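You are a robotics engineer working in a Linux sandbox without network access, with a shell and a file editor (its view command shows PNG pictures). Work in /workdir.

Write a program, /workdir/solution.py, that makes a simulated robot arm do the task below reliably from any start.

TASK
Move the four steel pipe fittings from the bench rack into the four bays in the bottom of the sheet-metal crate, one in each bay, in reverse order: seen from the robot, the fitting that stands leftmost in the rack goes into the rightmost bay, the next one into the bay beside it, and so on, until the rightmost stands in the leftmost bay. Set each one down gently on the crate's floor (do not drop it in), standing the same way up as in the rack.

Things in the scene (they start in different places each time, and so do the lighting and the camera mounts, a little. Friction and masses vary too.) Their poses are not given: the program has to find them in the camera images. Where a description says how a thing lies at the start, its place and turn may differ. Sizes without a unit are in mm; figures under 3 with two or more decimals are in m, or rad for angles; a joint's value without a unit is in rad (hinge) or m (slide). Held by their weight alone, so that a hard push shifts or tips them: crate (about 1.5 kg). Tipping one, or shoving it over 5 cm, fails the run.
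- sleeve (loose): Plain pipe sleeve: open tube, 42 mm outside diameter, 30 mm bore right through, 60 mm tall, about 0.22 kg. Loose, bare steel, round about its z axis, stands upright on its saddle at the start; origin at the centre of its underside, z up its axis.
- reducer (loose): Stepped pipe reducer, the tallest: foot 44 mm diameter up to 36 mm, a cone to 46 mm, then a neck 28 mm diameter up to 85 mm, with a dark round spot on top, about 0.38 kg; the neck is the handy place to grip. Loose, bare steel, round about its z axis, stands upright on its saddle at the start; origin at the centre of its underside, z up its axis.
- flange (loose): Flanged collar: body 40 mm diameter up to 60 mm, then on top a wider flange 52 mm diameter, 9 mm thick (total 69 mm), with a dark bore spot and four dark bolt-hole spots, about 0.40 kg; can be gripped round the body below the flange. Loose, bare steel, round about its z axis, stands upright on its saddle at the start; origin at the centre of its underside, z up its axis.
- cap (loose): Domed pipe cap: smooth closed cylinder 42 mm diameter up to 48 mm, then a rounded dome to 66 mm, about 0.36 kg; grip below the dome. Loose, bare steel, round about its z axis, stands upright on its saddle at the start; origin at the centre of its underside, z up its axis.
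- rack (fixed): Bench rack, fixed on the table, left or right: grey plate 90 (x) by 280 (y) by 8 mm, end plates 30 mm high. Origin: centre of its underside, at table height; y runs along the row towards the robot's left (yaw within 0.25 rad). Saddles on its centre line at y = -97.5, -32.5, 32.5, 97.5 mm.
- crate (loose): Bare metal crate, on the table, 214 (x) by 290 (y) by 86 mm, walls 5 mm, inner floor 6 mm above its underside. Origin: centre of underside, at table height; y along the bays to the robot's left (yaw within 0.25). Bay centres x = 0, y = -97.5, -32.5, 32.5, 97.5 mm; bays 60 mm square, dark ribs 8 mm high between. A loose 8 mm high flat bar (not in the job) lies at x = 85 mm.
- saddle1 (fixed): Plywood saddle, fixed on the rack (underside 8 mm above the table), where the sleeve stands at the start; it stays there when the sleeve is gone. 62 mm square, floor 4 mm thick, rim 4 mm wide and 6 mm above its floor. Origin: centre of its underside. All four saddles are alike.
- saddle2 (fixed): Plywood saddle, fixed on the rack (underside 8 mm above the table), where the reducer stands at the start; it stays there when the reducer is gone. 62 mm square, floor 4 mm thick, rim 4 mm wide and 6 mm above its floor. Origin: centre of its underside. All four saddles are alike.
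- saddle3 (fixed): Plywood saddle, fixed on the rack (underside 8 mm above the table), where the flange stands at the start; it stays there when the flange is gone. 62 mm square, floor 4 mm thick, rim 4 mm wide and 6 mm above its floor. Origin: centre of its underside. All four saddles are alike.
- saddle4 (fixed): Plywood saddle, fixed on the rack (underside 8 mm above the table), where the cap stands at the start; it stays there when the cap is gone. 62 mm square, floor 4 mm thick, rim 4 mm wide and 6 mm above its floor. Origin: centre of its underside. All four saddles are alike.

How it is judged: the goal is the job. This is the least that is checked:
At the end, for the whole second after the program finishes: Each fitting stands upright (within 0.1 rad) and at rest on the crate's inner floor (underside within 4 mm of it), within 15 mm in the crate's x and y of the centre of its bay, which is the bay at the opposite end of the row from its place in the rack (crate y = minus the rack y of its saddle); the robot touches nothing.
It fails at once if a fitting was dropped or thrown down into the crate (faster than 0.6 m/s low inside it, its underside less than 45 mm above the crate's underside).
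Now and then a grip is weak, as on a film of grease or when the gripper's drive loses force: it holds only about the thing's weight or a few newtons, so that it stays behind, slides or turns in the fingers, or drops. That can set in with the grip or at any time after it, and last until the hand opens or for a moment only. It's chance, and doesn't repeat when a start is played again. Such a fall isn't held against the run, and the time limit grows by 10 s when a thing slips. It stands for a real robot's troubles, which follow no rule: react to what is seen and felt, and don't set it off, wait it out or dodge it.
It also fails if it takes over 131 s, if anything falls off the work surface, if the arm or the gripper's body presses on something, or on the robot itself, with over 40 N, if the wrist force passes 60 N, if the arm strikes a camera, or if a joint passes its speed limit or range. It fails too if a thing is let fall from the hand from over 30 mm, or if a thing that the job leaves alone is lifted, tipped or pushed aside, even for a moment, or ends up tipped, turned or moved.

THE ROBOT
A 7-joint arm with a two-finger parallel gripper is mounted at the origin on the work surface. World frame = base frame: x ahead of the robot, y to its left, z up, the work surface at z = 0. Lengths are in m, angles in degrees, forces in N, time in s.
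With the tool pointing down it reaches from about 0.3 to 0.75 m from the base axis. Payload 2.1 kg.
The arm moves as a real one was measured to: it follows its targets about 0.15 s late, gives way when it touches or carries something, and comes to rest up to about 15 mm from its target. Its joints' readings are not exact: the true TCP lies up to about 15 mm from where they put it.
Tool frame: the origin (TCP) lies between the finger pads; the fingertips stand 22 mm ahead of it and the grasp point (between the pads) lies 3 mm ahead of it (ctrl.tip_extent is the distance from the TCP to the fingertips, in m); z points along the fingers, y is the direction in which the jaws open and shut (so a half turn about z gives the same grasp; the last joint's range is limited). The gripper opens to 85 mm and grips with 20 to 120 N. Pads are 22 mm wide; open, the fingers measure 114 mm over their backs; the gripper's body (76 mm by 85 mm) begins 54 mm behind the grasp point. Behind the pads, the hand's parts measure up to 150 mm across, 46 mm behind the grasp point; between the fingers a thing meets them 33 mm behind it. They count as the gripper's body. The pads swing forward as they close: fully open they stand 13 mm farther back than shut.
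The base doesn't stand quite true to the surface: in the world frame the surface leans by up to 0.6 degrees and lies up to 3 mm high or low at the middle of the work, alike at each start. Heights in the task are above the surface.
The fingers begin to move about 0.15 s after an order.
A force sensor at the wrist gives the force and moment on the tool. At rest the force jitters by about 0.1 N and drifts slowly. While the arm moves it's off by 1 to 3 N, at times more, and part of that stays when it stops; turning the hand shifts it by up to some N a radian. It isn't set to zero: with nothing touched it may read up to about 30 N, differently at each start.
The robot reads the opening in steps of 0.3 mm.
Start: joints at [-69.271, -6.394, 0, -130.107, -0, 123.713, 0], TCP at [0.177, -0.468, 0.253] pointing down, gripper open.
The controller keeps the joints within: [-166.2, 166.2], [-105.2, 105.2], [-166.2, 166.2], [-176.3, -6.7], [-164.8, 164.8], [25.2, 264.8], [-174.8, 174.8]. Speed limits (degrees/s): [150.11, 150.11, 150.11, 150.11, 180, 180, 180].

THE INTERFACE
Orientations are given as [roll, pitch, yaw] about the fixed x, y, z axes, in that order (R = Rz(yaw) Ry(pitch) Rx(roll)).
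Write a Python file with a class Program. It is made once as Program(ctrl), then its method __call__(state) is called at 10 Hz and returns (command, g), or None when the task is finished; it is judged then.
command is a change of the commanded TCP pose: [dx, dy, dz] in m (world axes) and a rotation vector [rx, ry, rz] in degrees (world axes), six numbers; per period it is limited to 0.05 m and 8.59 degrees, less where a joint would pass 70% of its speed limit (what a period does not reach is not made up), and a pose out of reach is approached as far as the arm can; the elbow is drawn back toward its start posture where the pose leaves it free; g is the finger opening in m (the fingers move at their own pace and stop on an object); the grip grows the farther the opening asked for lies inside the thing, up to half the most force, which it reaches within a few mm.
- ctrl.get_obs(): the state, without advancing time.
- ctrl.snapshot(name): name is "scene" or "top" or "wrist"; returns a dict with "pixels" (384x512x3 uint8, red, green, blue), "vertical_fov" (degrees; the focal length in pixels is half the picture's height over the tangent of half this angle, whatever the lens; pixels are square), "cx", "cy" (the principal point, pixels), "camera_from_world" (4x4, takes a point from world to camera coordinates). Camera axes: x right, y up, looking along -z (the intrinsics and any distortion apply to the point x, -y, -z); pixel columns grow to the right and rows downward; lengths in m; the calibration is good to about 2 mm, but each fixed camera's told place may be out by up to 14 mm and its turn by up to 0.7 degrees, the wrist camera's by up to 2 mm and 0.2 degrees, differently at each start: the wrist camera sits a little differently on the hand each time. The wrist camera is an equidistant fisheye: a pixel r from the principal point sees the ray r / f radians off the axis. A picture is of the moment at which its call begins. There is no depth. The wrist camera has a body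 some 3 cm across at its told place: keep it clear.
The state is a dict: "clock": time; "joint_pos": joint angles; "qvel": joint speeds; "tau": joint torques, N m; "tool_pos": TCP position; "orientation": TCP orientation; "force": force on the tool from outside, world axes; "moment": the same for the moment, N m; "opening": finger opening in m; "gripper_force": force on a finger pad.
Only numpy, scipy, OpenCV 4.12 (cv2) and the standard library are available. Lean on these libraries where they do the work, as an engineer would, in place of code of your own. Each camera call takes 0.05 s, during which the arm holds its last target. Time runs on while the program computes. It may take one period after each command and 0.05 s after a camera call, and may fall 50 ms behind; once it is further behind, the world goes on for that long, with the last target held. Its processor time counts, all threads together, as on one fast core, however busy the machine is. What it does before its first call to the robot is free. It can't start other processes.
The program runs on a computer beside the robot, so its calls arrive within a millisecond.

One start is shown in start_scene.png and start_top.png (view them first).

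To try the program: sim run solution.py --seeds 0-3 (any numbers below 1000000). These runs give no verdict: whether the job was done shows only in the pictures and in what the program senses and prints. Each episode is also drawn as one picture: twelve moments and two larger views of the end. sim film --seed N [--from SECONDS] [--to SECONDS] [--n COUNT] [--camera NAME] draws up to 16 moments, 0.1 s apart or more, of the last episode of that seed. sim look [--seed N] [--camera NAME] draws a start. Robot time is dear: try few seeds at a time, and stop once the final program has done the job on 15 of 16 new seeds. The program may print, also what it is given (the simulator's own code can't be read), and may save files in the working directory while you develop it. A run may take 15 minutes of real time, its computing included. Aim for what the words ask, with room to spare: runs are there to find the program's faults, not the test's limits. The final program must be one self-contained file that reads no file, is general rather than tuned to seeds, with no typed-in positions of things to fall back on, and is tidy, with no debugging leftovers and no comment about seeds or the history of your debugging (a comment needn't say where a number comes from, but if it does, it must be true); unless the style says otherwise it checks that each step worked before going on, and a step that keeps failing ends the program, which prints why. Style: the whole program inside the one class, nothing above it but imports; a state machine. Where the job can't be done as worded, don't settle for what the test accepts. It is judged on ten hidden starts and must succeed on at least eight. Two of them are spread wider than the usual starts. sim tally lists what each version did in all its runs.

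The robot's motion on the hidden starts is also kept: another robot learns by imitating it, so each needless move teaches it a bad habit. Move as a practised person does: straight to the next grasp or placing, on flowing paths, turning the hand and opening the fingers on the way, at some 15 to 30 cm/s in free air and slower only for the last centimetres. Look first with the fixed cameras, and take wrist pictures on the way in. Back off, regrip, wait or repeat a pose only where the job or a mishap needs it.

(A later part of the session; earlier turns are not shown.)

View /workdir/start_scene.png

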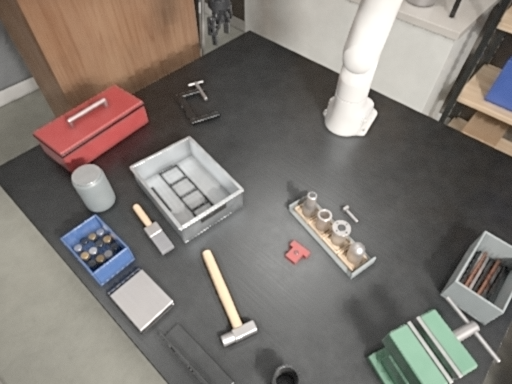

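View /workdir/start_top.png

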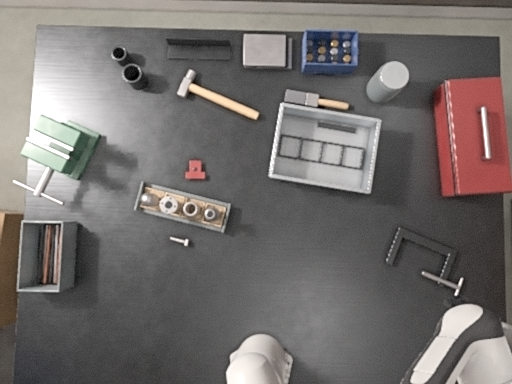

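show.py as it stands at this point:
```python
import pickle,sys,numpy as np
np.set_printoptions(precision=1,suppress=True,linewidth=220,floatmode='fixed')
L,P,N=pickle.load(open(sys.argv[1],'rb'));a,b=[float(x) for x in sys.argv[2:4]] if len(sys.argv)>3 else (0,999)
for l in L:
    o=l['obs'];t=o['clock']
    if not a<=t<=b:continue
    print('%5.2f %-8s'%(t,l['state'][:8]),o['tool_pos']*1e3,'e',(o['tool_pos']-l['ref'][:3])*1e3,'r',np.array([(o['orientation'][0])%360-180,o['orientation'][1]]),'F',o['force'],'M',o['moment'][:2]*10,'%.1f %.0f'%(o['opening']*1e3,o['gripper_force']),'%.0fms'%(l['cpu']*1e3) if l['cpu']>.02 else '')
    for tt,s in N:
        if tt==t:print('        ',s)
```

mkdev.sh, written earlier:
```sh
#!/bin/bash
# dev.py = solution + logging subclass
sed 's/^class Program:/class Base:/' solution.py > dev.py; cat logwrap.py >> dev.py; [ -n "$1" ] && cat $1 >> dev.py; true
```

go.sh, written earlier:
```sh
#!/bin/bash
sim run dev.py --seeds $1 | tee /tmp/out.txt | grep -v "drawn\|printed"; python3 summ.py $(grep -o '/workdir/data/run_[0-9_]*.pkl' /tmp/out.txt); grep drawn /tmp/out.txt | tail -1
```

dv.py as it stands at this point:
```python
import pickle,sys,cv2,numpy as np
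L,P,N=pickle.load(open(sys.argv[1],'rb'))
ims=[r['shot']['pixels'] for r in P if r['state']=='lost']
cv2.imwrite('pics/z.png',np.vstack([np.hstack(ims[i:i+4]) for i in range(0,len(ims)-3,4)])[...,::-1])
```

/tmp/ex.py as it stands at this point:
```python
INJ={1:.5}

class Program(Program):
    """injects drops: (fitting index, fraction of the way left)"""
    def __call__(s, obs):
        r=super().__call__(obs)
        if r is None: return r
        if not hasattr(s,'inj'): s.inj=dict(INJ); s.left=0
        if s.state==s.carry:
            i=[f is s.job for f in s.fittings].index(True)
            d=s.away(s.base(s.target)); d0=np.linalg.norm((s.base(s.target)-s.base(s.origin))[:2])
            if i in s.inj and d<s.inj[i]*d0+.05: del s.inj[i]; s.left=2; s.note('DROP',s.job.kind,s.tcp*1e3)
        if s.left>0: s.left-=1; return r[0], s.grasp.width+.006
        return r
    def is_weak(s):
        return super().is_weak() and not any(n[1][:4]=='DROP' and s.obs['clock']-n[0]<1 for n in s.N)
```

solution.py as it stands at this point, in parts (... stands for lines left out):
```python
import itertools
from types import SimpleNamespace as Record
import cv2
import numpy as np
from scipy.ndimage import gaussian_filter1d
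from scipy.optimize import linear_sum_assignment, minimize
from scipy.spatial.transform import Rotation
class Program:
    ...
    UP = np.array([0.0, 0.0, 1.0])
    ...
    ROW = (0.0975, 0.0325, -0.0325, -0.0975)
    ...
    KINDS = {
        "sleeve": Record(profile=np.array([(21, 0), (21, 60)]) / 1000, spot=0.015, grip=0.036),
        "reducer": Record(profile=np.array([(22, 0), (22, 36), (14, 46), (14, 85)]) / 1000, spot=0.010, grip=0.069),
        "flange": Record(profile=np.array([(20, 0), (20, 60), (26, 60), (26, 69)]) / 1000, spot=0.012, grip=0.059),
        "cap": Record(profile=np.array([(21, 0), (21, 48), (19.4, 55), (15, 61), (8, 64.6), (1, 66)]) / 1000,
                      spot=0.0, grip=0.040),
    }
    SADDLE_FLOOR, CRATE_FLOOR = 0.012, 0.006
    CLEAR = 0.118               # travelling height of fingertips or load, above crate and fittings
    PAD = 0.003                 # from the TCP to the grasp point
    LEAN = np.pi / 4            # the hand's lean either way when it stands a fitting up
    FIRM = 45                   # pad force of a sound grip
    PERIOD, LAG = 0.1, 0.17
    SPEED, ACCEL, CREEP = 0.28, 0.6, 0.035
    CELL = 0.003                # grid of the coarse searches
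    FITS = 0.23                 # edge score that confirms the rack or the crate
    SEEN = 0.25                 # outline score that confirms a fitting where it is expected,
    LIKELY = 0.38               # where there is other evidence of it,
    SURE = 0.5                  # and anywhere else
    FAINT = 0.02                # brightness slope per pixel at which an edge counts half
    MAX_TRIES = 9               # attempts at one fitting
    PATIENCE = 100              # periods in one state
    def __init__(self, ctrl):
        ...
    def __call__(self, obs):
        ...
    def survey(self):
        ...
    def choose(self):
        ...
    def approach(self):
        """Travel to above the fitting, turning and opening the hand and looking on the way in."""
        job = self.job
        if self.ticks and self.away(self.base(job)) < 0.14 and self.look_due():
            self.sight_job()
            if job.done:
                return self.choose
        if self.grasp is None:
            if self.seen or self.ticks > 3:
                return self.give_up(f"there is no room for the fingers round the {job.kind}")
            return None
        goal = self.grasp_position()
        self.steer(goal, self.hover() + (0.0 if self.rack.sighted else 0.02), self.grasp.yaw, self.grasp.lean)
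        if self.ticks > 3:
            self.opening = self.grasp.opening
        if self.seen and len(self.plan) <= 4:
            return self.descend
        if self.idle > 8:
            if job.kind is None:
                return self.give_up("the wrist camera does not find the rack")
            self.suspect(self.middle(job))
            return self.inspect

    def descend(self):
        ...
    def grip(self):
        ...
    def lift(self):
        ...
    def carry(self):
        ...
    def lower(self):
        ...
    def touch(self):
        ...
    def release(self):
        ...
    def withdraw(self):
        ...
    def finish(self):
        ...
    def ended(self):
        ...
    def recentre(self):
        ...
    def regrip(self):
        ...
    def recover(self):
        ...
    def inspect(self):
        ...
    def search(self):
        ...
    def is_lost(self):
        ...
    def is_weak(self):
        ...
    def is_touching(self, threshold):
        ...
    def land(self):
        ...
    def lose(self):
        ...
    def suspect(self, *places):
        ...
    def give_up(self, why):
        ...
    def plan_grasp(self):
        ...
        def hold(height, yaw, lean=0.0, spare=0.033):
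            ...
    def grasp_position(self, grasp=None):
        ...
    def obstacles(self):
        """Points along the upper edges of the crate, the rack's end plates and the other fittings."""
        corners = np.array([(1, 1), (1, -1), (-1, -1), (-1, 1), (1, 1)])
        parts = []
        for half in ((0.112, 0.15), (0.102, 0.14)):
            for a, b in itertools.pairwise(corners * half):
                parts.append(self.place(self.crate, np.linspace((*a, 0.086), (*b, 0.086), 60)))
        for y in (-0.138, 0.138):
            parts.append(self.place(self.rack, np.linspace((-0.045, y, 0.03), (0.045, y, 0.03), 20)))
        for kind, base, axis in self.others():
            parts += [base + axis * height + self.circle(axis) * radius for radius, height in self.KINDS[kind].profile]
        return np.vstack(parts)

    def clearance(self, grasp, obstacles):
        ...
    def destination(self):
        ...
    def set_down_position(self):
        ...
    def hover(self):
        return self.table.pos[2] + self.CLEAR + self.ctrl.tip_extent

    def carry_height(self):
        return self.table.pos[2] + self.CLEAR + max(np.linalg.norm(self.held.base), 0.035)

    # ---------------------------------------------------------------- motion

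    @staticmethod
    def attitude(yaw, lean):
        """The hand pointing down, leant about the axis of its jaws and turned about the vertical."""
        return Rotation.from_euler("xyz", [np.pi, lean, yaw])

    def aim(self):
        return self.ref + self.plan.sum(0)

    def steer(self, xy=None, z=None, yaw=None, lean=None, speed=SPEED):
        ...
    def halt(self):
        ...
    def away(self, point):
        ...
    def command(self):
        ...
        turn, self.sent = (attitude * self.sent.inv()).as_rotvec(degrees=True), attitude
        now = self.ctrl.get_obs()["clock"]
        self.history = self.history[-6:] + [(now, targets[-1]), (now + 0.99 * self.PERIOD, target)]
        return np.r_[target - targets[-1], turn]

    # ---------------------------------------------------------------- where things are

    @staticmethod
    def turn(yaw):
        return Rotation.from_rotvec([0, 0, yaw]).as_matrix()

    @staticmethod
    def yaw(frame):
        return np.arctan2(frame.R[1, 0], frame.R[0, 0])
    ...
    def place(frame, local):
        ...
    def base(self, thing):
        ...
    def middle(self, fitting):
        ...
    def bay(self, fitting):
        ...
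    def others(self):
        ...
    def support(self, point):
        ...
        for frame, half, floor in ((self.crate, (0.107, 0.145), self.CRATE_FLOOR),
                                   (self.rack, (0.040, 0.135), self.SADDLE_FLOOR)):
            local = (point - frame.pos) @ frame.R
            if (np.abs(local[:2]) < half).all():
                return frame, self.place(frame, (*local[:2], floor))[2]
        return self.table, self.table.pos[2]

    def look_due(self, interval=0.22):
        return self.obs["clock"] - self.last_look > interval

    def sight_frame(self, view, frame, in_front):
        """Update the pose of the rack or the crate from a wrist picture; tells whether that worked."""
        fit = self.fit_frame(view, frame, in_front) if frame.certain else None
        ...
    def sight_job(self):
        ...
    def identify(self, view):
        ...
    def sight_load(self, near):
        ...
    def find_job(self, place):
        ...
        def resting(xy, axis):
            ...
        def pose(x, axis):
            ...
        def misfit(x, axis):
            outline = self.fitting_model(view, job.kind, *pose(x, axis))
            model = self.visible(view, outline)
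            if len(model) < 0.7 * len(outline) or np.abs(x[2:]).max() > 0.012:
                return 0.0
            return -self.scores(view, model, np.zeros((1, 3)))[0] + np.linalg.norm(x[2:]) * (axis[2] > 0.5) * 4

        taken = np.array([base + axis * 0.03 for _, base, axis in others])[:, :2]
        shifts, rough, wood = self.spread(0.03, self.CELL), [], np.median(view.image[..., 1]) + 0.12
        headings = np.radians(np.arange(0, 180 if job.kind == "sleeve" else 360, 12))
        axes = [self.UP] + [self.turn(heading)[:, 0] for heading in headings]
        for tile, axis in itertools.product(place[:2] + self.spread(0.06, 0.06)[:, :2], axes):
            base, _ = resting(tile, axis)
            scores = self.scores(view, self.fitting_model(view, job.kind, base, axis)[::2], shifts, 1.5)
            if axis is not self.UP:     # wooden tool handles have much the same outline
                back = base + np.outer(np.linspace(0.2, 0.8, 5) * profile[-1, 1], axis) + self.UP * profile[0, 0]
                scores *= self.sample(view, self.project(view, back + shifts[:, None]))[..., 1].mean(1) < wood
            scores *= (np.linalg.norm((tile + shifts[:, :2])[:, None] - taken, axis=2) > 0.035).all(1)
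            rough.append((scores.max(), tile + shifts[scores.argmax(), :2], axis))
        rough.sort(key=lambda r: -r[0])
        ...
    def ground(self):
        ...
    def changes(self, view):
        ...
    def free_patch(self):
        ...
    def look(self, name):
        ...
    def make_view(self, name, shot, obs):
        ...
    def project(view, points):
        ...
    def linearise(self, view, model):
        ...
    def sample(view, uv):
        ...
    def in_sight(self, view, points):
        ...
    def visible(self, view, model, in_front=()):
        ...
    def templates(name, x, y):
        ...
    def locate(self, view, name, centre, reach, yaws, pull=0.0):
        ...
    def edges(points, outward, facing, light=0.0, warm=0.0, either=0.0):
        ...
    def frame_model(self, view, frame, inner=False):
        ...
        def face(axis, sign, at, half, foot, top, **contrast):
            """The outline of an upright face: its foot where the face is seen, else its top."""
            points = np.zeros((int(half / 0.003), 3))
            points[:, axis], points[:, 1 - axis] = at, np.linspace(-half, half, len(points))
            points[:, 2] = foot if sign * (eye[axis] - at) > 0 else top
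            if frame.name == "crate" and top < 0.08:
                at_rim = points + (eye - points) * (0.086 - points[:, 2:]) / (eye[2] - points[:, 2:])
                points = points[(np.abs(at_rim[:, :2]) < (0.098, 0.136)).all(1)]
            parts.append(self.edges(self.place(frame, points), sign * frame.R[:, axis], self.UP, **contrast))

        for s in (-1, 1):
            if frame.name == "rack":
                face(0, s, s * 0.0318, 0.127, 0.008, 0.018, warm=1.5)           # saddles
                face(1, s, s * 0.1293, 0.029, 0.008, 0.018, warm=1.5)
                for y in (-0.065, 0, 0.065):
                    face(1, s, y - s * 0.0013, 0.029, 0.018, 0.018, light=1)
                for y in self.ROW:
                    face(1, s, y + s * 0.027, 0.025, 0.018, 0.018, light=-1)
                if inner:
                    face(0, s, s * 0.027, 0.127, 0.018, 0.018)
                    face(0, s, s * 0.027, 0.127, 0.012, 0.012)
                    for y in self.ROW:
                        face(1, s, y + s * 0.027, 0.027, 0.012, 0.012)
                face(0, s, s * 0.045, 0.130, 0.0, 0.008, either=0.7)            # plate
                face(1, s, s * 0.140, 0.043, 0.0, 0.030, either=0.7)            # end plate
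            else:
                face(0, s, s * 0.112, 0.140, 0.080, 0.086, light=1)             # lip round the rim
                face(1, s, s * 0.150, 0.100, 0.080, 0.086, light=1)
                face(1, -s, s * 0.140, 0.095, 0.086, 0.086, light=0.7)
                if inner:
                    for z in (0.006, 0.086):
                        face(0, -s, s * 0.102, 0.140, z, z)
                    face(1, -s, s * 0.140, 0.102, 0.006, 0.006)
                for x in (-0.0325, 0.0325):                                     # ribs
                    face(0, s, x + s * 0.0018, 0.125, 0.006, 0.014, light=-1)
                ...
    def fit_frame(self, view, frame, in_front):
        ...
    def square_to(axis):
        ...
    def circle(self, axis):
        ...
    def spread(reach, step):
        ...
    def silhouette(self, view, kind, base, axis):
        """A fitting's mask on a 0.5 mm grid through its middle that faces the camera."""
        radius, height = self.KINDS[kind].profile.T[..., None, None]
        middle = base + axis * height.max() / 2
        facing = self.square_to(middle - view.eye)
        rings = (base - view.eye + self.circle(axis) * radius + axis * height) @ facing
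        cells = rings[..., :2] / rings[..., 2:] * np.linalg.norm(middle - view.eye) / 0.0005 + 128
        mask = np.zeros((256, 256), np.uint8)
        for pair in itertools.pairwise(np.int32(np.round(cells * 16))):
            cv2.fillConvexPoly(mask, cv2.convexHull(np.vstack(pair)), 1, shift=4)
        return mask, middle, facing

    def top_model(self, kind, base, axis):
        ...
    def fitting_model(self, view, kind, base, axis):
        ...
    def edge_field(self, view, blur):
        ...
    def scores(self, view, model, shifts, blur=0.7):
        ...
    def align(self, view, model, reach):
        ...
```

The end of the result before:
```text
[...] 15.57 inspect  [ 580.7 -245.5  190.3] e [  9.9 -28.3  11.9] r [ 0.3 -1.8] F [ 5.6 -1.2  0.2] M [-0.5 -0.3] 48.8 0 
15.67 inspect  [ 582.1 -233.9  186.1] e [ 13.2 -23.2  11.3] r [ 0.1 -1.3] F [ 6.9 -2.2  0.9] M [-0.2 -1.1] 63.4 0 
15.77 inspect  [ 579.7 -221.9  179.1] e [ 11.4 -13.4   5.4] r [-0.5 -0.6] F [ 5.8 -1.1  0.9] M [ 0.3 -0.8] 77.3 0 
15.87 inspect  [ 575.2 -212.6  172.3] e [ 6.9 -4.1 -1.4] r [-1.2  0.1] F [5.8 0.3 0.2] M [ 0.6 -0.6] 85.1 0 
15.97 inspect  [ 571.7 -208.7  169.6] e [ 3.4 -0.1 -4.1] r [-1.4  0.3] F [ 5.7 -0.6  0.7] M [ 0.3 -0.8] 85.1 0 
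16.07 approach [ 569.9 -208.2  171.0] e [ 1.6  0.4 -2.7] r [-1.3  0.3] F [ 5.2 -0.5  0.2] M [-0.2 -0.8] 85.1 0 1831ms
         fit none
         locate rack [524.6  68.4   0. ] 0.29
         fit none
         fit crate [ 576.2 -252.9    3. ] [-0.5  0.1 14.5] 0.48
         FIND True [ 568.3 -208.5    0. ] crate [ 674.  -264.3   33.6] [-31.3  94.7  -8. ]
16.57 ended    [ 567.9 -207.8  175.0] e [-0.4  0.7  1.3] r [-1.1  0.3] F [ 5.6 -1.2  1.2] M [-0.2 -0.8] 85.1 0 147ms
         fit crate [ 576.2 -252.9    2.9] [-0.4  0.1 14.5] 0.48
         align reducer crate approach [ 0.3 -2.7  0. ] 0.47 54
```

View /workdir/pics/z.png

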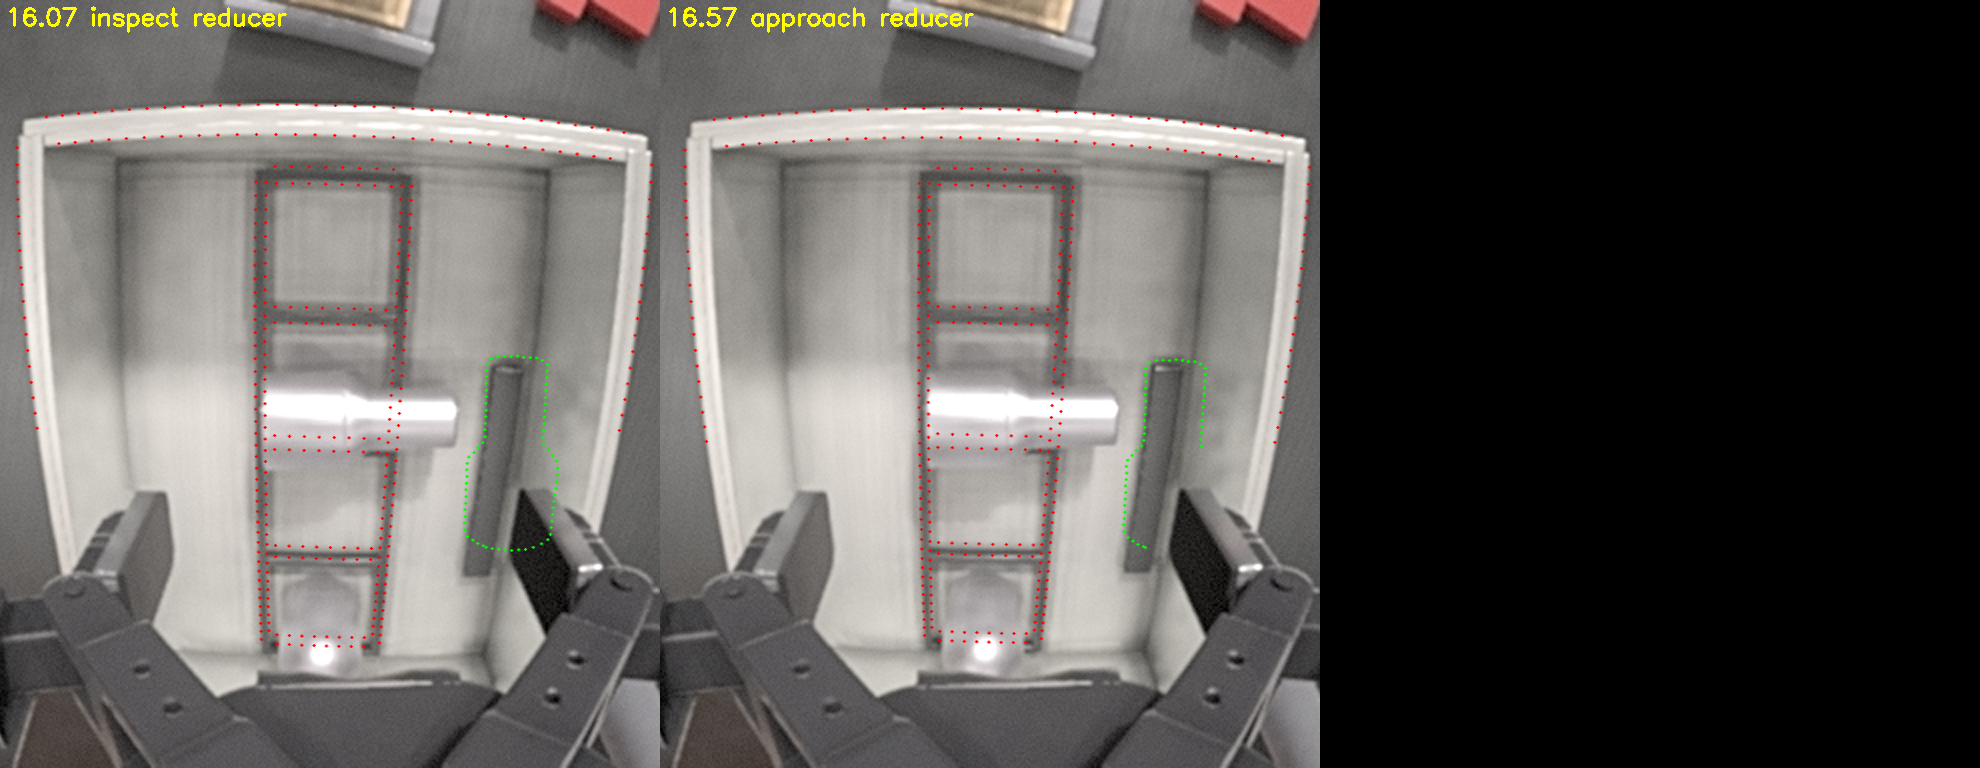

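```bash
cd /workdir && python3 - <<'E'
s=open('solution.py').read()
def rep(a,b):
    global s
    assert s.count(a)==1,a
    s=s.replace(a,b)
rep('''            scores *= (np.linalg.norm((tile + shifts[:, :2])[:, None] - taken, axis=2) > 0.035).all(1)
''','''            scores *= (np.linalg.norm((tile + shifts[:, :2])[:, None] - taken, axis=2) > 0.035).all(1)
            scores *= ~self.cuts_wall(self.rings(job.kind, base, axis)[::4] + shifts[:, None])
''')
rep('''        for kind, base, axis in self.others():
            parts += [base + axis * height + self.circle(axis) * radius for radius, height in self.KINDS[kind].profile]
        return np.vstack(parts)
''','''        return np.vstack(parts + [self.rings(*other) for other in self.others()])
''')
rep('''    def look_due(self''','''    def cuts_wall(self, points):
        """Whether a set of points reaches through a wall of the crate."""
        outside = (np.abs((points - self.crate.pos) @ self.crate.R)[..., :2] - (0.1045, 0.1425)).max(-1)
        return (outside.min(-1) < -0.003) & (outside.max(-1) > 0.003)

    def look_due(self''')
rep('''    @staticmethod
    def spread(''','''    def rings(self, kind, base, axis):
        """Points round a fitting at each corner of its profile."""
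        radius, height = self.KINDS[kind].profile.T[..., None, None]
        return (base + self.circle(axis) * radius + axis * height).reshape(-1, 3)

    @staticmethod
    def spread(''')
rep('''        radius, height = self.KINDS[kind].profile.T[..., None, None]
        middle = base + axis * height.max() / 2
        facing = self.square_to(middle - view.eye)
        rings = (base - view.eye + self.circle(axis) * radius + axis * height) @ facing
''','''        middle = base + axis * self.KINDS[kind].profile[-1, 1] / 2
        facing = self.square_to(middle - view.eye)
        rings = (self.rings(kind, base, axis) - view.eye).reshape(-1, 32, 3) @ facing
''')
rep('''                    face(1, -s, s * 0.140, 0.102, 0.006, 0.006)
''','''                    face(1, -s, s * 0.140, 0.102, 0.006, 0.006)
                    face(0, s, 0.085 + s * 0.007, 0.130, 0.006, 0.014)          # flat bar
''')
open('solution.py','w').write(s)
E
cat > t18.py <<'E'
import pickle,glob,sys,time,re
import solution
from solution import *
np.set_printoptions(precision=1,suppress=True,linewidth=200)
mini=solution.minimize;FS=[]
def mm(*a,**k):
    r=mini(*a,**k);FS.append((round(-r.fun,2),(r.x[:2]*1e3).round(),(a[2][0]*100).round()));return r
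solution.minimize=mm
ims=[]
for f in ['data/run_220784_8138.pkl','data/run_220998_4673.pkl','data/run_218368_1340.pkl','data/run_218257_8505.pkl','data/run_218865_3778.pkl']:
    L,P,N=pickle.load(open(f,'rb'))
    for t,n in N:
        if n[:4]!='FIND':continue
        r=[r for r in P if abs(r['obs']['clock']-t)<.01]
        if not r:continue
        r=r[0];p=Program(None);p.tcp=r['obs']['tool_pos'];p.look=lambda name:p.make_view(name,r['shot'],r['obs'])
        for name in('rack','crate'):
            fr=[q['frame'] for q in P if q['obs']['clock']<t and 'frame' in q and q['frame']['name']==name and q['frame']['score']>.3]
            if not fr:
                p.first_view=p.make_view('top',P[0]['shot'],P[0]['obs']);F=p.locate(p.first_view,name,(.53,0),(.27,.5),np.arange(-.4,.41,.05))
            else:F=Record(**fr[-1],sighted=True,certain=True)
            F.surveyed=F.pos;setattr(p,name,F)
        p.table.pos[2]=p.rack.pos[2]
        ks=eval([n for tt,n in N if n[:5]=='ident'][-1].split(']] ')[1]);j=ks.index(r['kind'])
        p.fittings=[Record(y=y,kind=k,frame=p.crate if i<j else p.rack,local=np.array([0,-y,.006] if i<j else [0,y,.012]),axis=p.UP) for i,(y,k) in enumerate(zip(p.ROW,ks))]
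        p.job=p.fittings[j];p.searched=True;place=np.array([float(x) for x in n.split('[')[1].split(']')[0].split()])/1e3
        FS.clear();t0=time.time();ok=p.find_job(place);print(f[-8:-4],t,n[:100]);print('    ',ok,p.base(p.job)*1e3,p.job.axis*100,'%.1fs'%(time.time()-t0),sorted(FS,key=lambda x:-x[0])[:3])
        v=p.look('wrist');im=cv2.resize(r['shot']['pixels'],None,fx=1.25,fy=1.25)
        if ok:
            for u in p.project(v,p.fitting_model(v,p.job.kind,p.base(p.job),p.job.axis)[:,:3]):cv2.circle(im,tuple(np.int32(u*1.25)),1,(0,255,0),-1)
        ims.append(im[:,80:560])
while len(ims)%4:ims.append(ims[0]*0)
cv2.imwrite('pics/z.png',np.vstack([np.hstack(ims[i:i+4]) for i in range(0,len(ims),4)])[...,::-1])
E
python3 t18.py
```

View /workdir/pics/z.png

```text
8138 16.0667 FIND True [ 568.3 -208.5    0. ] crate [ 674.  -264.3   33.6] [-31.3  94.7  -8. ]
     True [ 544.5 -241.8   33.2] [95.9 27.7 -6.6] 2.7s [(np.float64(0.42), array([ 585., -230.]), array([98., 21.,  0.])), (np.float64(0.36), array([ 587., -233.]), array([91., 41.,  0.])), (np.float64(0.34), array([ 571., -200.]), array([-91., -41.,   0.]))]
4673 13.675 FIND False [539.4  52.7   0. ] rack [ 589.9 -231.8   17.4] [  0.   0. 100.]
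     False [ 590.9 -236.1   17.4] [  0.   0. 100.] 2.5s [(np.float64(0.32), array([459.,  94.]), array([10., 99.,  0.])), (np.float64(0.32), array([460.,  94.]), array([31., 95., -0.])), (np.float64(0.31), array([458.,  94.]), array([-31., -95.,   0.]))]
4673 19.525 FIND True [504. -88.  20.] table [512.9 -68.9  28. ] [-47.3 -87.6  -9.2]
     True [513.  -68.8  27.9] [-47.3 -87.7  -8.9] 2.6s [(np.float64(0.72), array([ 493., -106.]), array([-50., -87.,   0.])), (np.float64(0.4), array([ 489., -103.]), array([-31., -95.,   0.])), (np.float64(0.4), array([ 501., -108.]), array([50., 87.,  0.]))]
4673 29.3667 FIND True [210.7 328.2  24.8] table [183.2 350.1  24.8] [ 86.  -50.9   1.4]
     True [185.  350.9  29.6] [ 80.7 -58.8  -5.6] 2.4s [(np.float64(0.58), array([219., 326.]), array([ 81., -59.,   0.])), (np.float64(0.56), array([216., 320.]), array([ 91., -41.,   0.])), (np.float64(0.5), array([219., 321.]), array([ 98., -21.,   0.]))]
1340 6.4917 FIND True [532.9  -7.7   0. ] table [ 496.  -125.8   36.6] [ 57.2  80.7 -14.3]
     True [537.6 -69.6  25.3] [-56.1 -82.7   2.8] 2.7s [(np.float64(0.46), array([518., -98.]), array([-50., -87.,  -0.])), (np.float64(0.44), array([514., -96.]), array([50., 87.,  0.])), (np.float64(0.4), array([512., -98.]), array([-67., -74.,   0.]))]
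1340 15.7167 FIND True [ 250.8 -258.2   27. ] table [ 275.6 -233.    23.7] [-73.6 -67.5   5.4]
     True [ 278.8 -234.3   28.1] [-72.4 -68.9   3.4] 2.8s [(np.float64(0.53), array([ 254., -258.]), array([-67., -74.,   0.])), (np.float64(0.53), array([ 250., -255.]), array([-81., -59.,   0.])), (np.float64(0.5), array([ 253., -260.]), array([67., 74., -0.]))]
1340 48.0333 FIND True [482.4 172.8   0. ] crate [392.3 291.9  28.5] [  5.4 -99.8   4.5]
     True [392.4 291.7  28.4] [  5.8 -99.6   6.1] 2.5s [(np.float64(0.59), array([395., 249.]), array([ 10., -99.,   0.])), (np.float64(0.51), array([402., 250.]), array([-10., -99.,   0.])), (np.float64(0.39), array([527., 264.]), array([ 10., -99.,   0.]))]
8505 8.2833 FIND True [499.3 -91.5   0. ] crate [ 506.6 -195.7   31.6] [-95.6  26.5  12.2]
     True [459.2 -40.9  25. ] [-95.7  29.    0.7] 1.7s [(np.float64(0.63), array([430., -32.]), array([-98.,  21.,   0.])), (np.float64(0.63), array([430., -32.]), array([ 98., -21.,  -0.])), (np.float64(0.51), array([430., -34.]), array([-91.,  41.,   0.]))]
8505 15.625 FIND False [ 459.4 -214.8   32.5] crate [ 489.3 -224.3   28.6] [-95.6  26.5  12.2]
     True [ 421.  -158.9   27.8] [22.2 97.5  2.6] 1.7s [(np.float64(0.47), array([ 428., -130.]), array([10., 99.,  0.])), (np.float64(0.46), array([ 427., -131.]), array([-31., -95.,  -0.])), (np.float64(0.39), array([ 426., -129.]), array([31., 95.,  0.]))]
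8505 20.6167 FIND True [444. -28.  20.] table [459.5 -38.6  24.6] [-96.  28.   1.]
     True [459.7 -39.1  23.9] [-95.8  28.6   0.6] 1.9s [(np.float64(0.9), array([431., -31.]), array([-98.,  21.,   0.])), (np.float64(0.9), array([431., -30.]), array([-91.,  41.,   0.])), (np.float64(0.9), array([431., -30.]), array([ 98., -21.,  -0.]))]
Traceback (most recent call last):
  File "/workdir/t18.py", line 11, in <module>
    L,P,N=pickle.load(open(f,'rb'))
          ~~~~~~~~~~~^^^^^^^^^^^^^^
_pickle.UnpicklingError: pickle data was truncated
```

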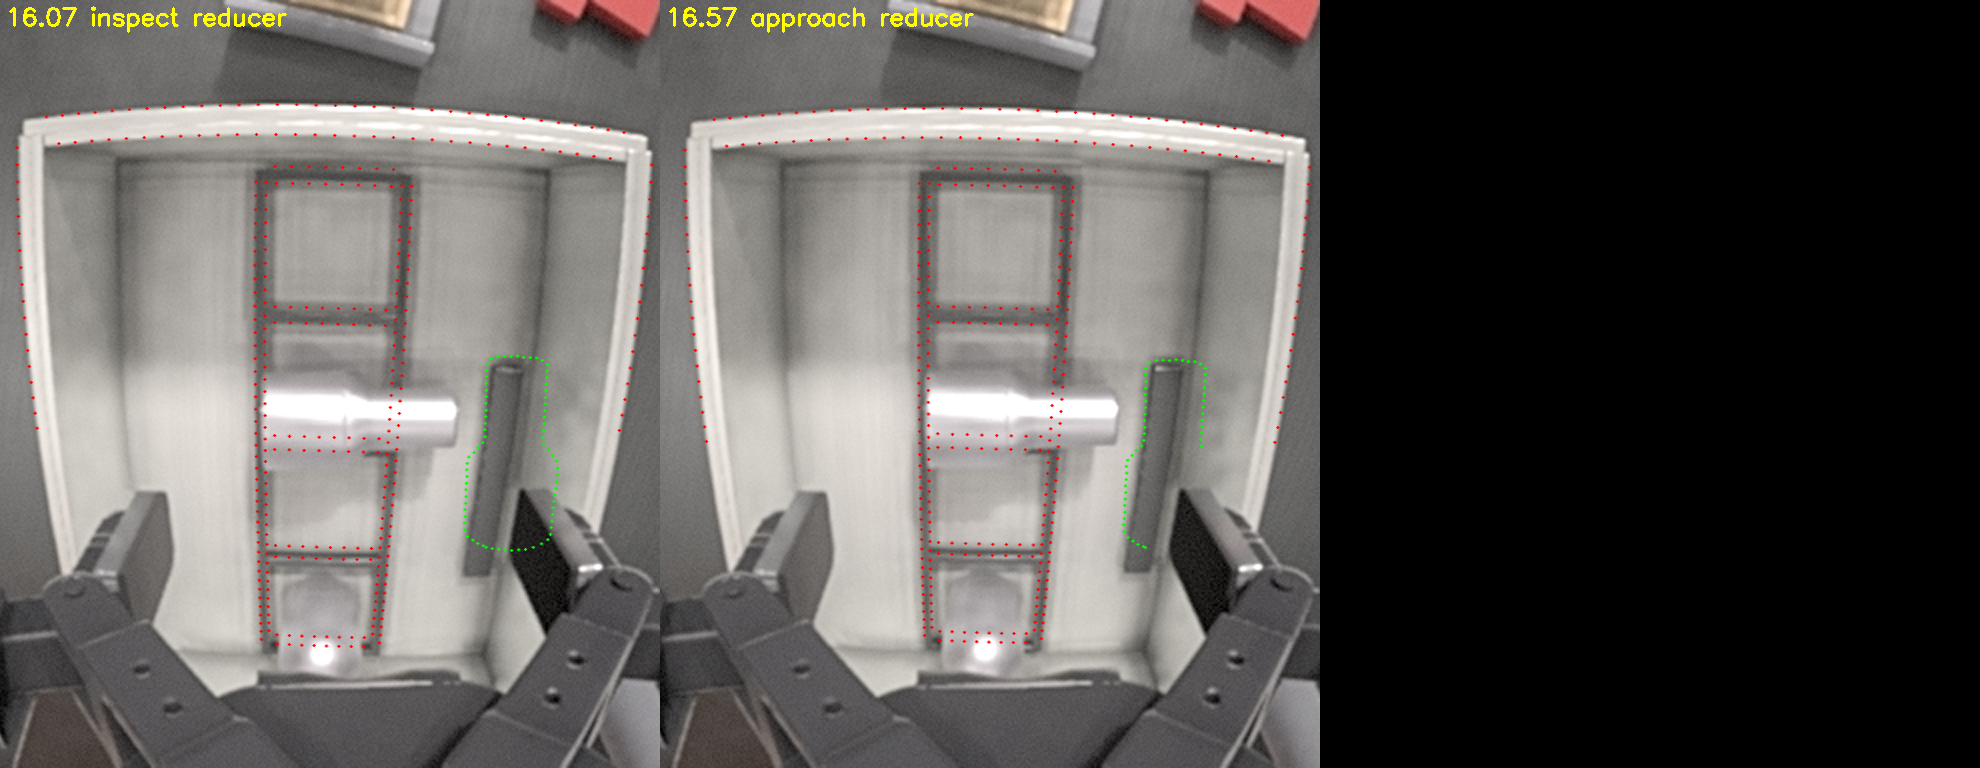

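```bash
cd /workdir && python3 - <<'E'
s=open('solution.py').read()
a='''            if self.seen or self.ticks > 3:
                return self.give_up(f"there is no room for the fingers round the {job.kind}")
            return None
'''
b='''            if not self.seen and self.ticks <= 3:
                return None
            if self.searched:
                return self.give_up(f"there is no room for the fingers round the {job.kind}")
            return self.search
'''
assert a in s
open('solution.py','w').write(s.replace(a,b))
E
(echo "INJ={1:.5}"; cat ex3.py) > /tmp/ex.py; ./mkdev.sh /tmp/ex.py; ./go.sh 20
```

```text
seed 20: ran (84.37 s, 3.92 s of it while the program computed)
  peaks (forces smoothed over 0.04 s; joint_speed as a share of its limit): {'wrist_N': 11.08, 'joint_speed': 0.6}
    The reducer slipped from the fingers.
    All four fittings stand in their bays.
    log /workdir/data/run_221485_8138.pkl
1 run
/workdir/data/run_221485_8138.pkl 83.1 s
   appro@0.0 desce@2.9 grip@4.1 lift@4.5 carry@5.0 lower@7.2 touch@8.1 relea@8.7 withd@9.0 appro@9.6 desce@11.5 grip@12.6 lift@13.0 carry@13.5 recov@15.2 inspe@15.3 searc@16.1 inspe@19.1 appro@25.5 desce@27.9 grip@29.1 lift@29.5 carry@30.1 lower@31.6 touch@32.7 relea@33.4 withd@33.7 inspe@34.3 appro@36.0 desce@38.2 grip@39.5 lift@39.9 carry@40.6 lower@43.5 touch@44.7 relea@45.0 regri@45.3 desce@45.5 grip@45.9 lift@46.3 carry@47.0 lower@47.5 touch@48.9 relea@49.3 withd@49.6 inspe@50.2 appro@51.9 desce@54.1 grip@55.5 lift@55.9 carry@56.6 lower@59.2 touch@60.3 relea@60.7 withd@61.0 appro@61.4 desce@62.7 grip@63.9 lift@64.3 carry@64.9 lower@66.4 touch@67.4 relea@68.1 withd@68.4 appro@68.8 desce@70.2 grip@71.5 lift@71.9 carry@72.4 lower@73.6 touch@74.6 relea@75.3 withd@75.6 appro@76.2 desce@77.1 grip@78.2 lift@78.7 carry@79.2 lower@80.2 touch@81.1 relea@81.8 withd@82.1 finis@82.6 ended@83.1
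   grip [ 3.5 -0.8 -3.0] [ 0.4 -0.4  2.0] [ 0.9 -0.5 -2.3] [-0.5 -3.8 -0.9] [ 0.9 -2.9  1.3] [ 0.9 -3.6  0.0] [ 0.2 -1.5  1.1] [ 1.4 -0.5  2.1] [ 1.6 -0.4  2.3]  set [0.4 0.1 3.4] [ 1.7 -1.2  0.4] [-0.6 -0.5 10.5] [ 0.4 -0.8  8.8] [ 0.4 -1.8  6.7] [-0.2 -0.8  2.1] [ 1.0 -0.2  1.0] [-0.2 -0.2  0.2]
   DONE cap [ 0.1 -2.4 -0. ] DONE reducer [-0.6 -3.6 -0.1] DONE sleeve [ 1.5 -0.8  0. ] DONE flange [ 0.5 -0.8 -0. ]
   14.6 DROP reducer [545.  -62.3 195. ]
   16.1 FIND False [ 568.3 -208.5    0. ] rack [527.4 111.2  16.1] [  0.   0. 100.]
   19.1 CHANGES [[ 620. -240.   20.]
 [ 616. -400.   20.]
 [ 552. -284.   20.]]
   21.7 FIND False [ 620. -240.   20.] rack [527.4 111.2  16.1] [  0.   0. 100.]
   23.6 FIND False [ 616. -400.   20.] rack [527.4 111.2  16.1] [  0.   0. 100.]
   25.5 FIND True [ 552. -284.   20.] crate [ 543.7 -242.1   28.5] [94.1 33.8  0.3]
   36.0 FIND True [ 223.8 -282.    26.1] table [ 196.3 -311.2   27.6] [79.  61.2 -4.2]
   42.1 load reducer SLID 0.49/0.61@[ 1. -1.  9.] 0.16/0.59@[ 2. -2. 16.] 0.65/0.65@[ 1. -1.  4.] 0.10/0.49@[ 1. -2. 20.] 0.59/0.59@[ 2. -1.  0.]
   47.0 load reducer SLID 0.43/0.43@[ 2. -1.  2.] 0.41/0.46@[ 2. -1.  7.] 0.61/0.61@[ 2. -1.  2.] 0.21/0.37@[ 2. -2. 17.] 0.54/0.54@[ 2. -1.  1.]
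   51.9 FIND True [ 223.8 -282.    26.1] table [ 178.8 -305.3   28.2] [84.1 53.9 -5.8]
   min align [(0.26, 'reducer', 'table'), (0.44, 'cap', 'rack'), (0.46, 'reducer', 'table')] min fit [0.4, 0.45, 0.46] max cpu 3195
   WEAK [(14.8, 'carry', 0, 33), (14.9, 'carry', 0, 34), (15.0, 'carry', 0, 28), (15.2, 'carry', 0, 13)]
seed 20 drawn, picture: /workdir/pics/film_49_20.png
```

View /workdir/pics/film_49_20.png

```bash
cd /workdir && python3 show.py data/run_221485_8138.pkl 39 50 | cut -c1-190 | awk 'NR%2==0 || /load|align|release|regrip/'; sim tally | tail -4
```

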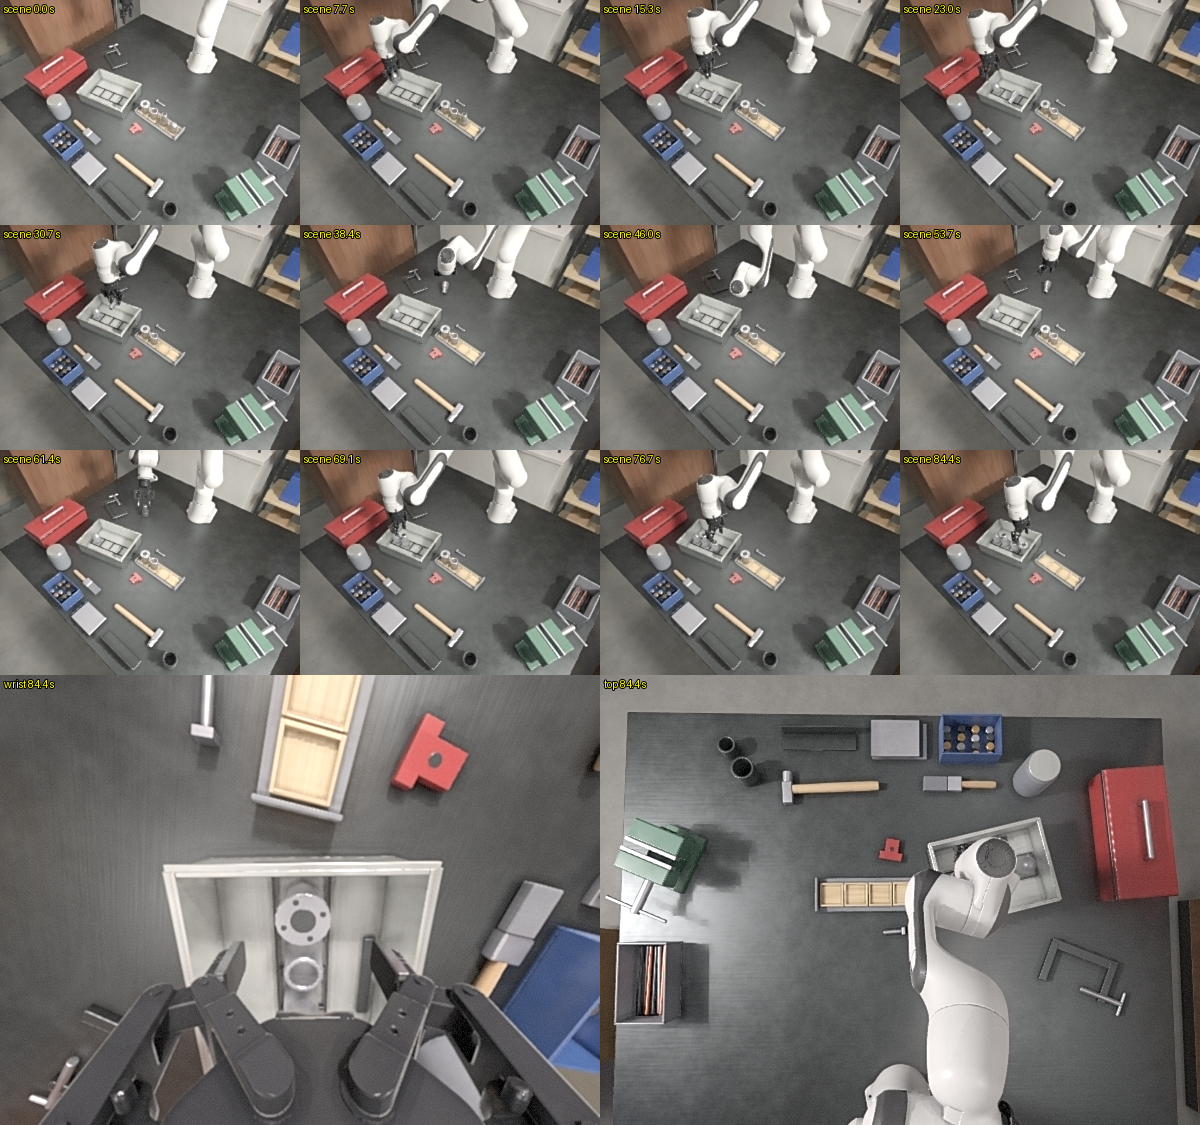

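```text
         align reducer table descend [2.  1.7 0. ] 0.46 125
39.27 descend  [ 258.1 -268.4   51.8] e [-4.0 -0.4 18.6] r [ -1.8 -43.9] F [ 6.7 -2.5  0.3] M [ 4.4 -8.7] 61.0 0 
39.48 grip     [ 259.2 -267.4   35.2] e [-2.9  0.6  2.0] r [ -2.2 -44.5] F [ 7.2 -1.6 -0.9] M [ 4.7 -9.0] 61.0 0 
39.67 grip     [ 261.2 -270.4   32.1] e [-1.0 -2.4 -1.1] r [ -2.1 -45.1] F [ 7.2 -1.8 -0.4] M [ 4.6 -9.1] 55.3 0 
39.88 lift     [ 261.6 -272.3   32.2] e [-0.5 -4.3 -4.0] r [ -1.8 -45.8] F [ 5.8 -2.9  2.6] M [-1.8 -1.1] 26.1 60 53ms
40.08 lift     [ 261.9 -273.0   32.4] e [ -0.2  -5.0 -27.0] r [ -1.5 -46.3] F [ 6.8 -1.9 -1.6] M [  5.3 -10.5] 26.1 59 
40.27 lift     [ 264.9 -271.2   38.6] e [  2.8  -3.2 -62.5] r [ -0.7 -45.8] F [ 7.0 -2.3 -6.7] M [ 11.3 -18.0] 26.1 59 
40.48 lift     [ 272.8 -272.3   70.7] e [ 10.7  -4.3 -73.1] r [ -0.1 -44.5] F [ 7.3 -2.4 -5.7] M [ 10.9 -18.4] 26.1 59 
         load reducer  0.53/0.61@[ 2. -2. 12.]
40.83 carry    [ 267.1 -270.7  147.7] e [  7.1  -1.8 -39.7] r [  1.1 -44.5] F [ 6.2 -1.7 -4.8] M [ 10.6 -16.0] 26.1 59 48ms
         load reducer  0.55/0.60@[ 2. -2. 12.]
40.98 carry    [ 263.8 -270.2  168.2] e [  5.4  -0.6 -22.1] r [  1.0 -43.4] F [ 6.9 -1.0 -4.4] M [  9.4 -15.3] 26.1 59 
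         load reducer  0.60/0.64@[ 1. -1.  9.]
41.33 carry    [ 251.0 -271.5  188.8] e [-0.9  0.8 -1.5] r [ -0.8 -37.4] F [ 6.7 -1.5 -4.4] M [  8.3 -14.7] 26.1 59 57ms
         load reducer  0.64/0.71@[ 1. -1.  9.]
41.48 carry    [ 247.9 -272.7  187.8] e [-1.9  0.5 -2.6] r [ -1.3 -32.1] F [ 7.7 -2.5 -4.6] M [  6.3 -12.8] 26.1 58 
         load reducer  0.61/0.73@[ 1. -1.  9.]
41.83 carry    [ 243.5 -273.9  189.5] e [ 0.2  2.0 -0.9] r [ -1.7 -19.9] F [ 7.2 -1.6 -3.6] M [ 4.4 -9.5] 26.1 59 56ms
         load reducer  0.58/0.72@[ 1. -1.  9.]
41.98 carry    [ 240.7 -275.2  189.6] e [-0.4  1.6 -0.7] r [ -1.9 -14.2] F [ 7.3 -2.4 -3.6] M [ 1.7 -6.7] 26.1 59 
         load reducer SLID 0.49/0.61@[ 1. -1.  9.] 0.16/0.59@[ 2. -2. 16.] 0.65/0.65@[ 1. -1.  4.] 0.10/0.49@[ 1. -2. 20.] 0.59/0.59@[ 2. -1.  0.]
42.33 carry    [ 234.9 -277.7  189.5] e [-7.2 -1.3 -1.1] r [-2.1 -3.2] F [ 6.2 -2.5 -3.8] M [-0.7 -2.8] 26.1 59 53ms
         load reducer  0.68/0.68@[-0. -1.  1.]
42.48 carry    [ 238.1 -275.1  190.1] e [-5.6  0.7 -0.8] r [-1.9 -2.7] F [ 6.8 -2.3 -4.0] M [-0.9 -3.0] 26.1 59 
         load reducer  0.68/0.68@[-0. -1.  1.]
42.83 carry    [ 253.1 -263.8  191.6] e [ 3.0  9.3 -0.2] r [-0.7 -7.7] F [ 7.3 -2.5 -3.3] M [ 1.9 -4.8] 26.1 59 71ms
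         load reducer  0.62/0.62@[-0. -1.  0.]
42.98 carry    [ 254.9 -264.0  189.8] e [ 2.7  8.1 -2.3] r [  0.1 -12.6] F [ 7.9 -1.1 -3.8] M [ 4.0 -7.2] 26.1 59 
         load reducer  0.62/0.62@[-0. -1.  0.]
43.33 carry    [ 255.6 -267.4  189.8] e [-3.0  2.0 -3.3] r [ -0.2 -24.2] F [ 6.1 -2.6 -3.8] M [  5.9 -10.5] 26.1 59 51ms
         load reducer  0.74/0.74@[-0. -1.  1.]
43.48 lower    [ 256.8 -267.3  190.5] e [-3.3  1.5  0.2] r [ -0.4 -29.6] F [ 7.8 -0.6 -4.5] M [  8.1 -12.8] 26.1 59 
         load reducer  0.76/0.76@[-1. -1.  0.]
43.83 lower    [ 259.8 -269.1  184.3] e [-3.0 -2.0 45.7] r [ -0.8 -39.3] F [ 7.9 -3.2 -2.9] M [  8.5 -14.0] 26.1 59 52ms
         load reducer  0.75/0.75@[ 0. -1.  2.]
43.98 lower    [ 258.4 -268.3  165.0] e [-4.3 -1.2 46.9] r [ -1.1 -41.7] F [ 7.1 -1.7 -4.0] M [ 10.4 -15.9] 26.1 59 
         load reducer  0.73/0.73@[-1. -1.  0.]
44.33 lower    [ 256.8 -266.1  110.4] e [-5.7  1.6 50.0] r [ -2.5 -44.3] F [ 7.4 -1.7 -4.4] M [  9.9 -16.6] 26.1 59 69ms
         load reducer  0.71/0.71@[ 0. -1.  2.]
44.48 lower    [ 258.4 -266.8   86.8] e [-3.9  0.8 41.2] r [ -2.5 -44.3] F [ 6.9 -2.4 -5.6] M [ 10.4 -17.1] 26.1 59 
44.67 touch    [ 259.7 -267.3   58.3] e [-2.5  0.3 25.1] r [ -2.5 -44.3] F [ 8.0 -1.6 -4.4] M [  9.9 -17.2] 26.1 59 
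44.88 touch    [ 260.3 -266.7   35.6] e [-1.9  0.9  9.3] r [ -2.9 -44.4] F [ 6.8 -2.0 -5.6] M [ 10.5 -17.7] 26.1 59 
44.98 release  [ 261.6 -268.1   32.6] e [-0.6 -0.5  5.7] r [ -2.8 -44.7] F [ 6.0 -0.3  5.0] M [0.6 3.2] 26.1 60 
45.08 release  [ 262.6 -269.7   33.3] e [ 0.4 -2.1  5.8] r [ -2.4 -44.9] F [ 6.6 -1.6 -0.7] M [ 6.1 -9.8] 26.1 59 
45.17 release  [ 262.8 -270.2   33.5] e [ 0.6 -2.6  5.9] r [ -2.3 -45.1] F [ 7.2 -1.8 -0.2] M [ 4.3 -8.9] 32.2 0 
45.27 regrip   [ 263.1 -271.0   34.0] e [ 0.9 -3.4  6.4] r [ -2.1 -45.3] F [ 7.1 -1.6 -0.1] M [ 4.5 -8.8] 46.8 0 
45.38 regrip   [ 263.2 -271.7   34.4] e [ 1.0 -4.1  6.8] r [ -2.0 -45.5] F [ 7.2 -2.0 -0.2] M [ 4.5 -8.9] 60.3 0 
45.48 descend  [ 263.4 -272.0   34.4] e [-0.7 -4.8  5.6] r [ -1.9 -45.6] F [ 7.3 -1.6 -0.1] M [ 4.5 -8.7] 61.0 0 54ms
         align reducer table regrip [9. 2. 0.] 0.26 113
45.62 descend  [ 263.8 -271.4   33.1] e [-5.4 -5.1  1.1] r [ -1.9 -45.7] F [ 7.3 -1.9 -0.8] M [ 4.6 -8.9] 61.0 0 
45.83 descend  [ 266.8 -270.2   32.7] e [-4.3 -4.2 -0.5] r [ -1.6 -45.8] F [ 7.3 -1.8 -0.8] M [ 4.7 -8.7] 61.0 0 
46.02 grip     [ 272.9 -268.4   34.1] e [ 1.8 -2.4  0.9] r [ -1.0 -45.7] F [ 7.4 -1.7 -0.2] M [ 5.0 -8.9] 61.0 0 
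46.23 grip     [ 272.0 -268.9   34.6] e [ 0.9 -2.9  1.3] r [ -0.9 -46.0] F [ 6.7 -1.5 -0.8] M [ 4.8 -8.8] 40.3 0 
46.42 lift     [ 271.8 -269.1   35.0] e [  0.7  -3.1 -10.1] r [ -0.7 -46.1] F [ 7.2 -1.7  0.0] M [ 4.2 -8.5] 26.4 57 
46.62 lift     [ 271.8 -269.3   36.0] e [  0.7  -3.3 -44.4] r [ -0.5 -46.2] F [ 6.6 -1.9 -2.2] M [  6.1 -10.9] 26.4 56 
46.83 lift     [ 278.7 -270.1   50.6] e [  7.6  -4.1 -72.9] r [  0.5 -45.0] F [ 7.3 -2.9 -7.5] M [ 12.2 -19.5] 26.4 57 
47.02 carry    [ 282.7 -272.3   96.8] e [ 12.4  -6.3 -69.1] r [  1.1 -45.1] F [ 7.9 -2.5 -3.3] M [ 10.4 -17.6] 26.4 57 124ms
         load reducer SLID 0.43/0.43@[ 2. -1.  2.] 0.41/0.46@[ 2. -1.  7.] 0.61/0.61@[ 2. -1.  2.] 0.21/0.37@[ 2. -2. 17.] 0.54/0.54@[ 2. -1.  1.]
47.17 carry    [ 279.3 -270.6  132.9] e [ 11.2  -4.9 -48.0] r [  1.5 -45.0] F [ 7.6 -2.4 -3.1] M [  9.2 -15.6] 26.4 57 
         load reducer  0.69/0.69@[ 2. -2.  4.]
47.52 lower    [ 268.3 -265.9  178.5] e [ 14.5  -1.7 -12.8] r [  1.2 -42.9] F [ 7.2 -1.3 -5.0] M [ 10.2 -16.9] 26.4 57 53ms
         load reducer  0.68/0.68@[ 2. -2.  4.]
47.67 lower    [ 258.3 -265.2  188.3] e [ 8.0 -1.2  4.3] r [  0.2 -41.1] F [ 7.1 -1.2 -3.5] M [  9.0 -15.9] 26.4 57 
         load reducer  0.66/0.66@[ 1. -1.  2.]
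48.02 lower    [ 241.7 -262.3  177.8] e [-5.9  1.7 36.6] r [ -0.4 -35.3] F [ 6.9 -2.4 -4.1] M [  7.3 -13.7] 26.4 57 61ms
         load reducer  0.66/0.66@[ 2. -1.  4.]
48.17 lower    [ 240.8 -258.4  161.0] e [-6.5  5.4 35.6] r [ -0.6 -33.6] F [ 7.5 -1.3 -5.1] M [  8.7 -13.8] 26.4 56 
         load reducer  0.65/0.66@[ 2. -2.  5.]
48.52 lower    [ 242.8 -256.7  117.6] e [-4.1  6.8 43.0] r [ -1.9 -32.1] F [ 6.6 -2.1 -3.0] M [  7.6 -13.4] 26.4 57 47ms
         load reducer  0.63/0.63@[ 2. -1.  4.]
48.67 lower    [ 242.4 -257.5   95.6] e [-4.6  6.1 35.9] r [ -1.9 -32.0] F [ 7.4 -2.3 -4.6] M [  8.0 -13.8] 26.4 57 
48.88 touch    [ 242.7 -258.4   69.8] e [-4.4  5.1 22.5] r [ -1.8 -32.1] F [ 6.4 -1.0 -4.4] M [  7.6 -13.6] 26.4 57 
49.08 touch    [ 244.6 -260.5   48.9] e [-2.4  3.0  8.6] r [ -2.1 -32.4] F [ 6.4 -0.9 -1.9] M [ 5.8 -8.2] 26.4 58 
49.27 release  [ 247.5 -264.3   44.7] e [ 0.4 -0.8  6.5] r [ -1.9 -32.9] F [ 7.2 -0.9  0.2] M [ 3.7 -4.9] 26.4 59 
49.38 release  [ 247.5 -265.0   43.8] e [ 0.4 -1.5  4.1] r [ -1.8 -33.1] F [ 7.6 -0.7  1.2] M [ 3.4 -4.9] 26.4 59 
49.48 release  [ 247.5 -265.2   42.9] e [ 0.4 -1.7  3.2] r [ -1.8 -33.1] F [ 7.1 -1.6  0.2] M [ 3.9 -7.0] 32.5 0 
49.67 withdraw [ 248.0 -266.3   43.1] e [ 1.0 -2.7 -7.2] r [ -1.6 -33.1] F [ 7.5 -1.7  0.2] M [ 3.3 -7.0] 60.7 0 
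49.88 withdraw [ 249.0 -266.9   43.9] e [  2.0  -3.4 -38.3] r [ -1.5 -33.0] F [ 7.2 -1.3 -0.4] M [ 3.8 -7.1] 61.0 0 
version 11, dev.py: 2 runs, on seeds 11,19; peak wrist force 9 N, highest fall 0 mm, largest shift of a thing to be left alone 0 mm
version 12, dev.py: 2 runs, on seeds 20-21; peak wrist force 10 N, highest fall 82 mm, largest shift of a thing to be left alone 0 mm
version 13, dev.py: 1 runs, on seeds 20; peak wrist force 11 N, highest fall 93 mm, largest shift of a thing to be left alone 0 mm
The program as it stands hasn't run.
```

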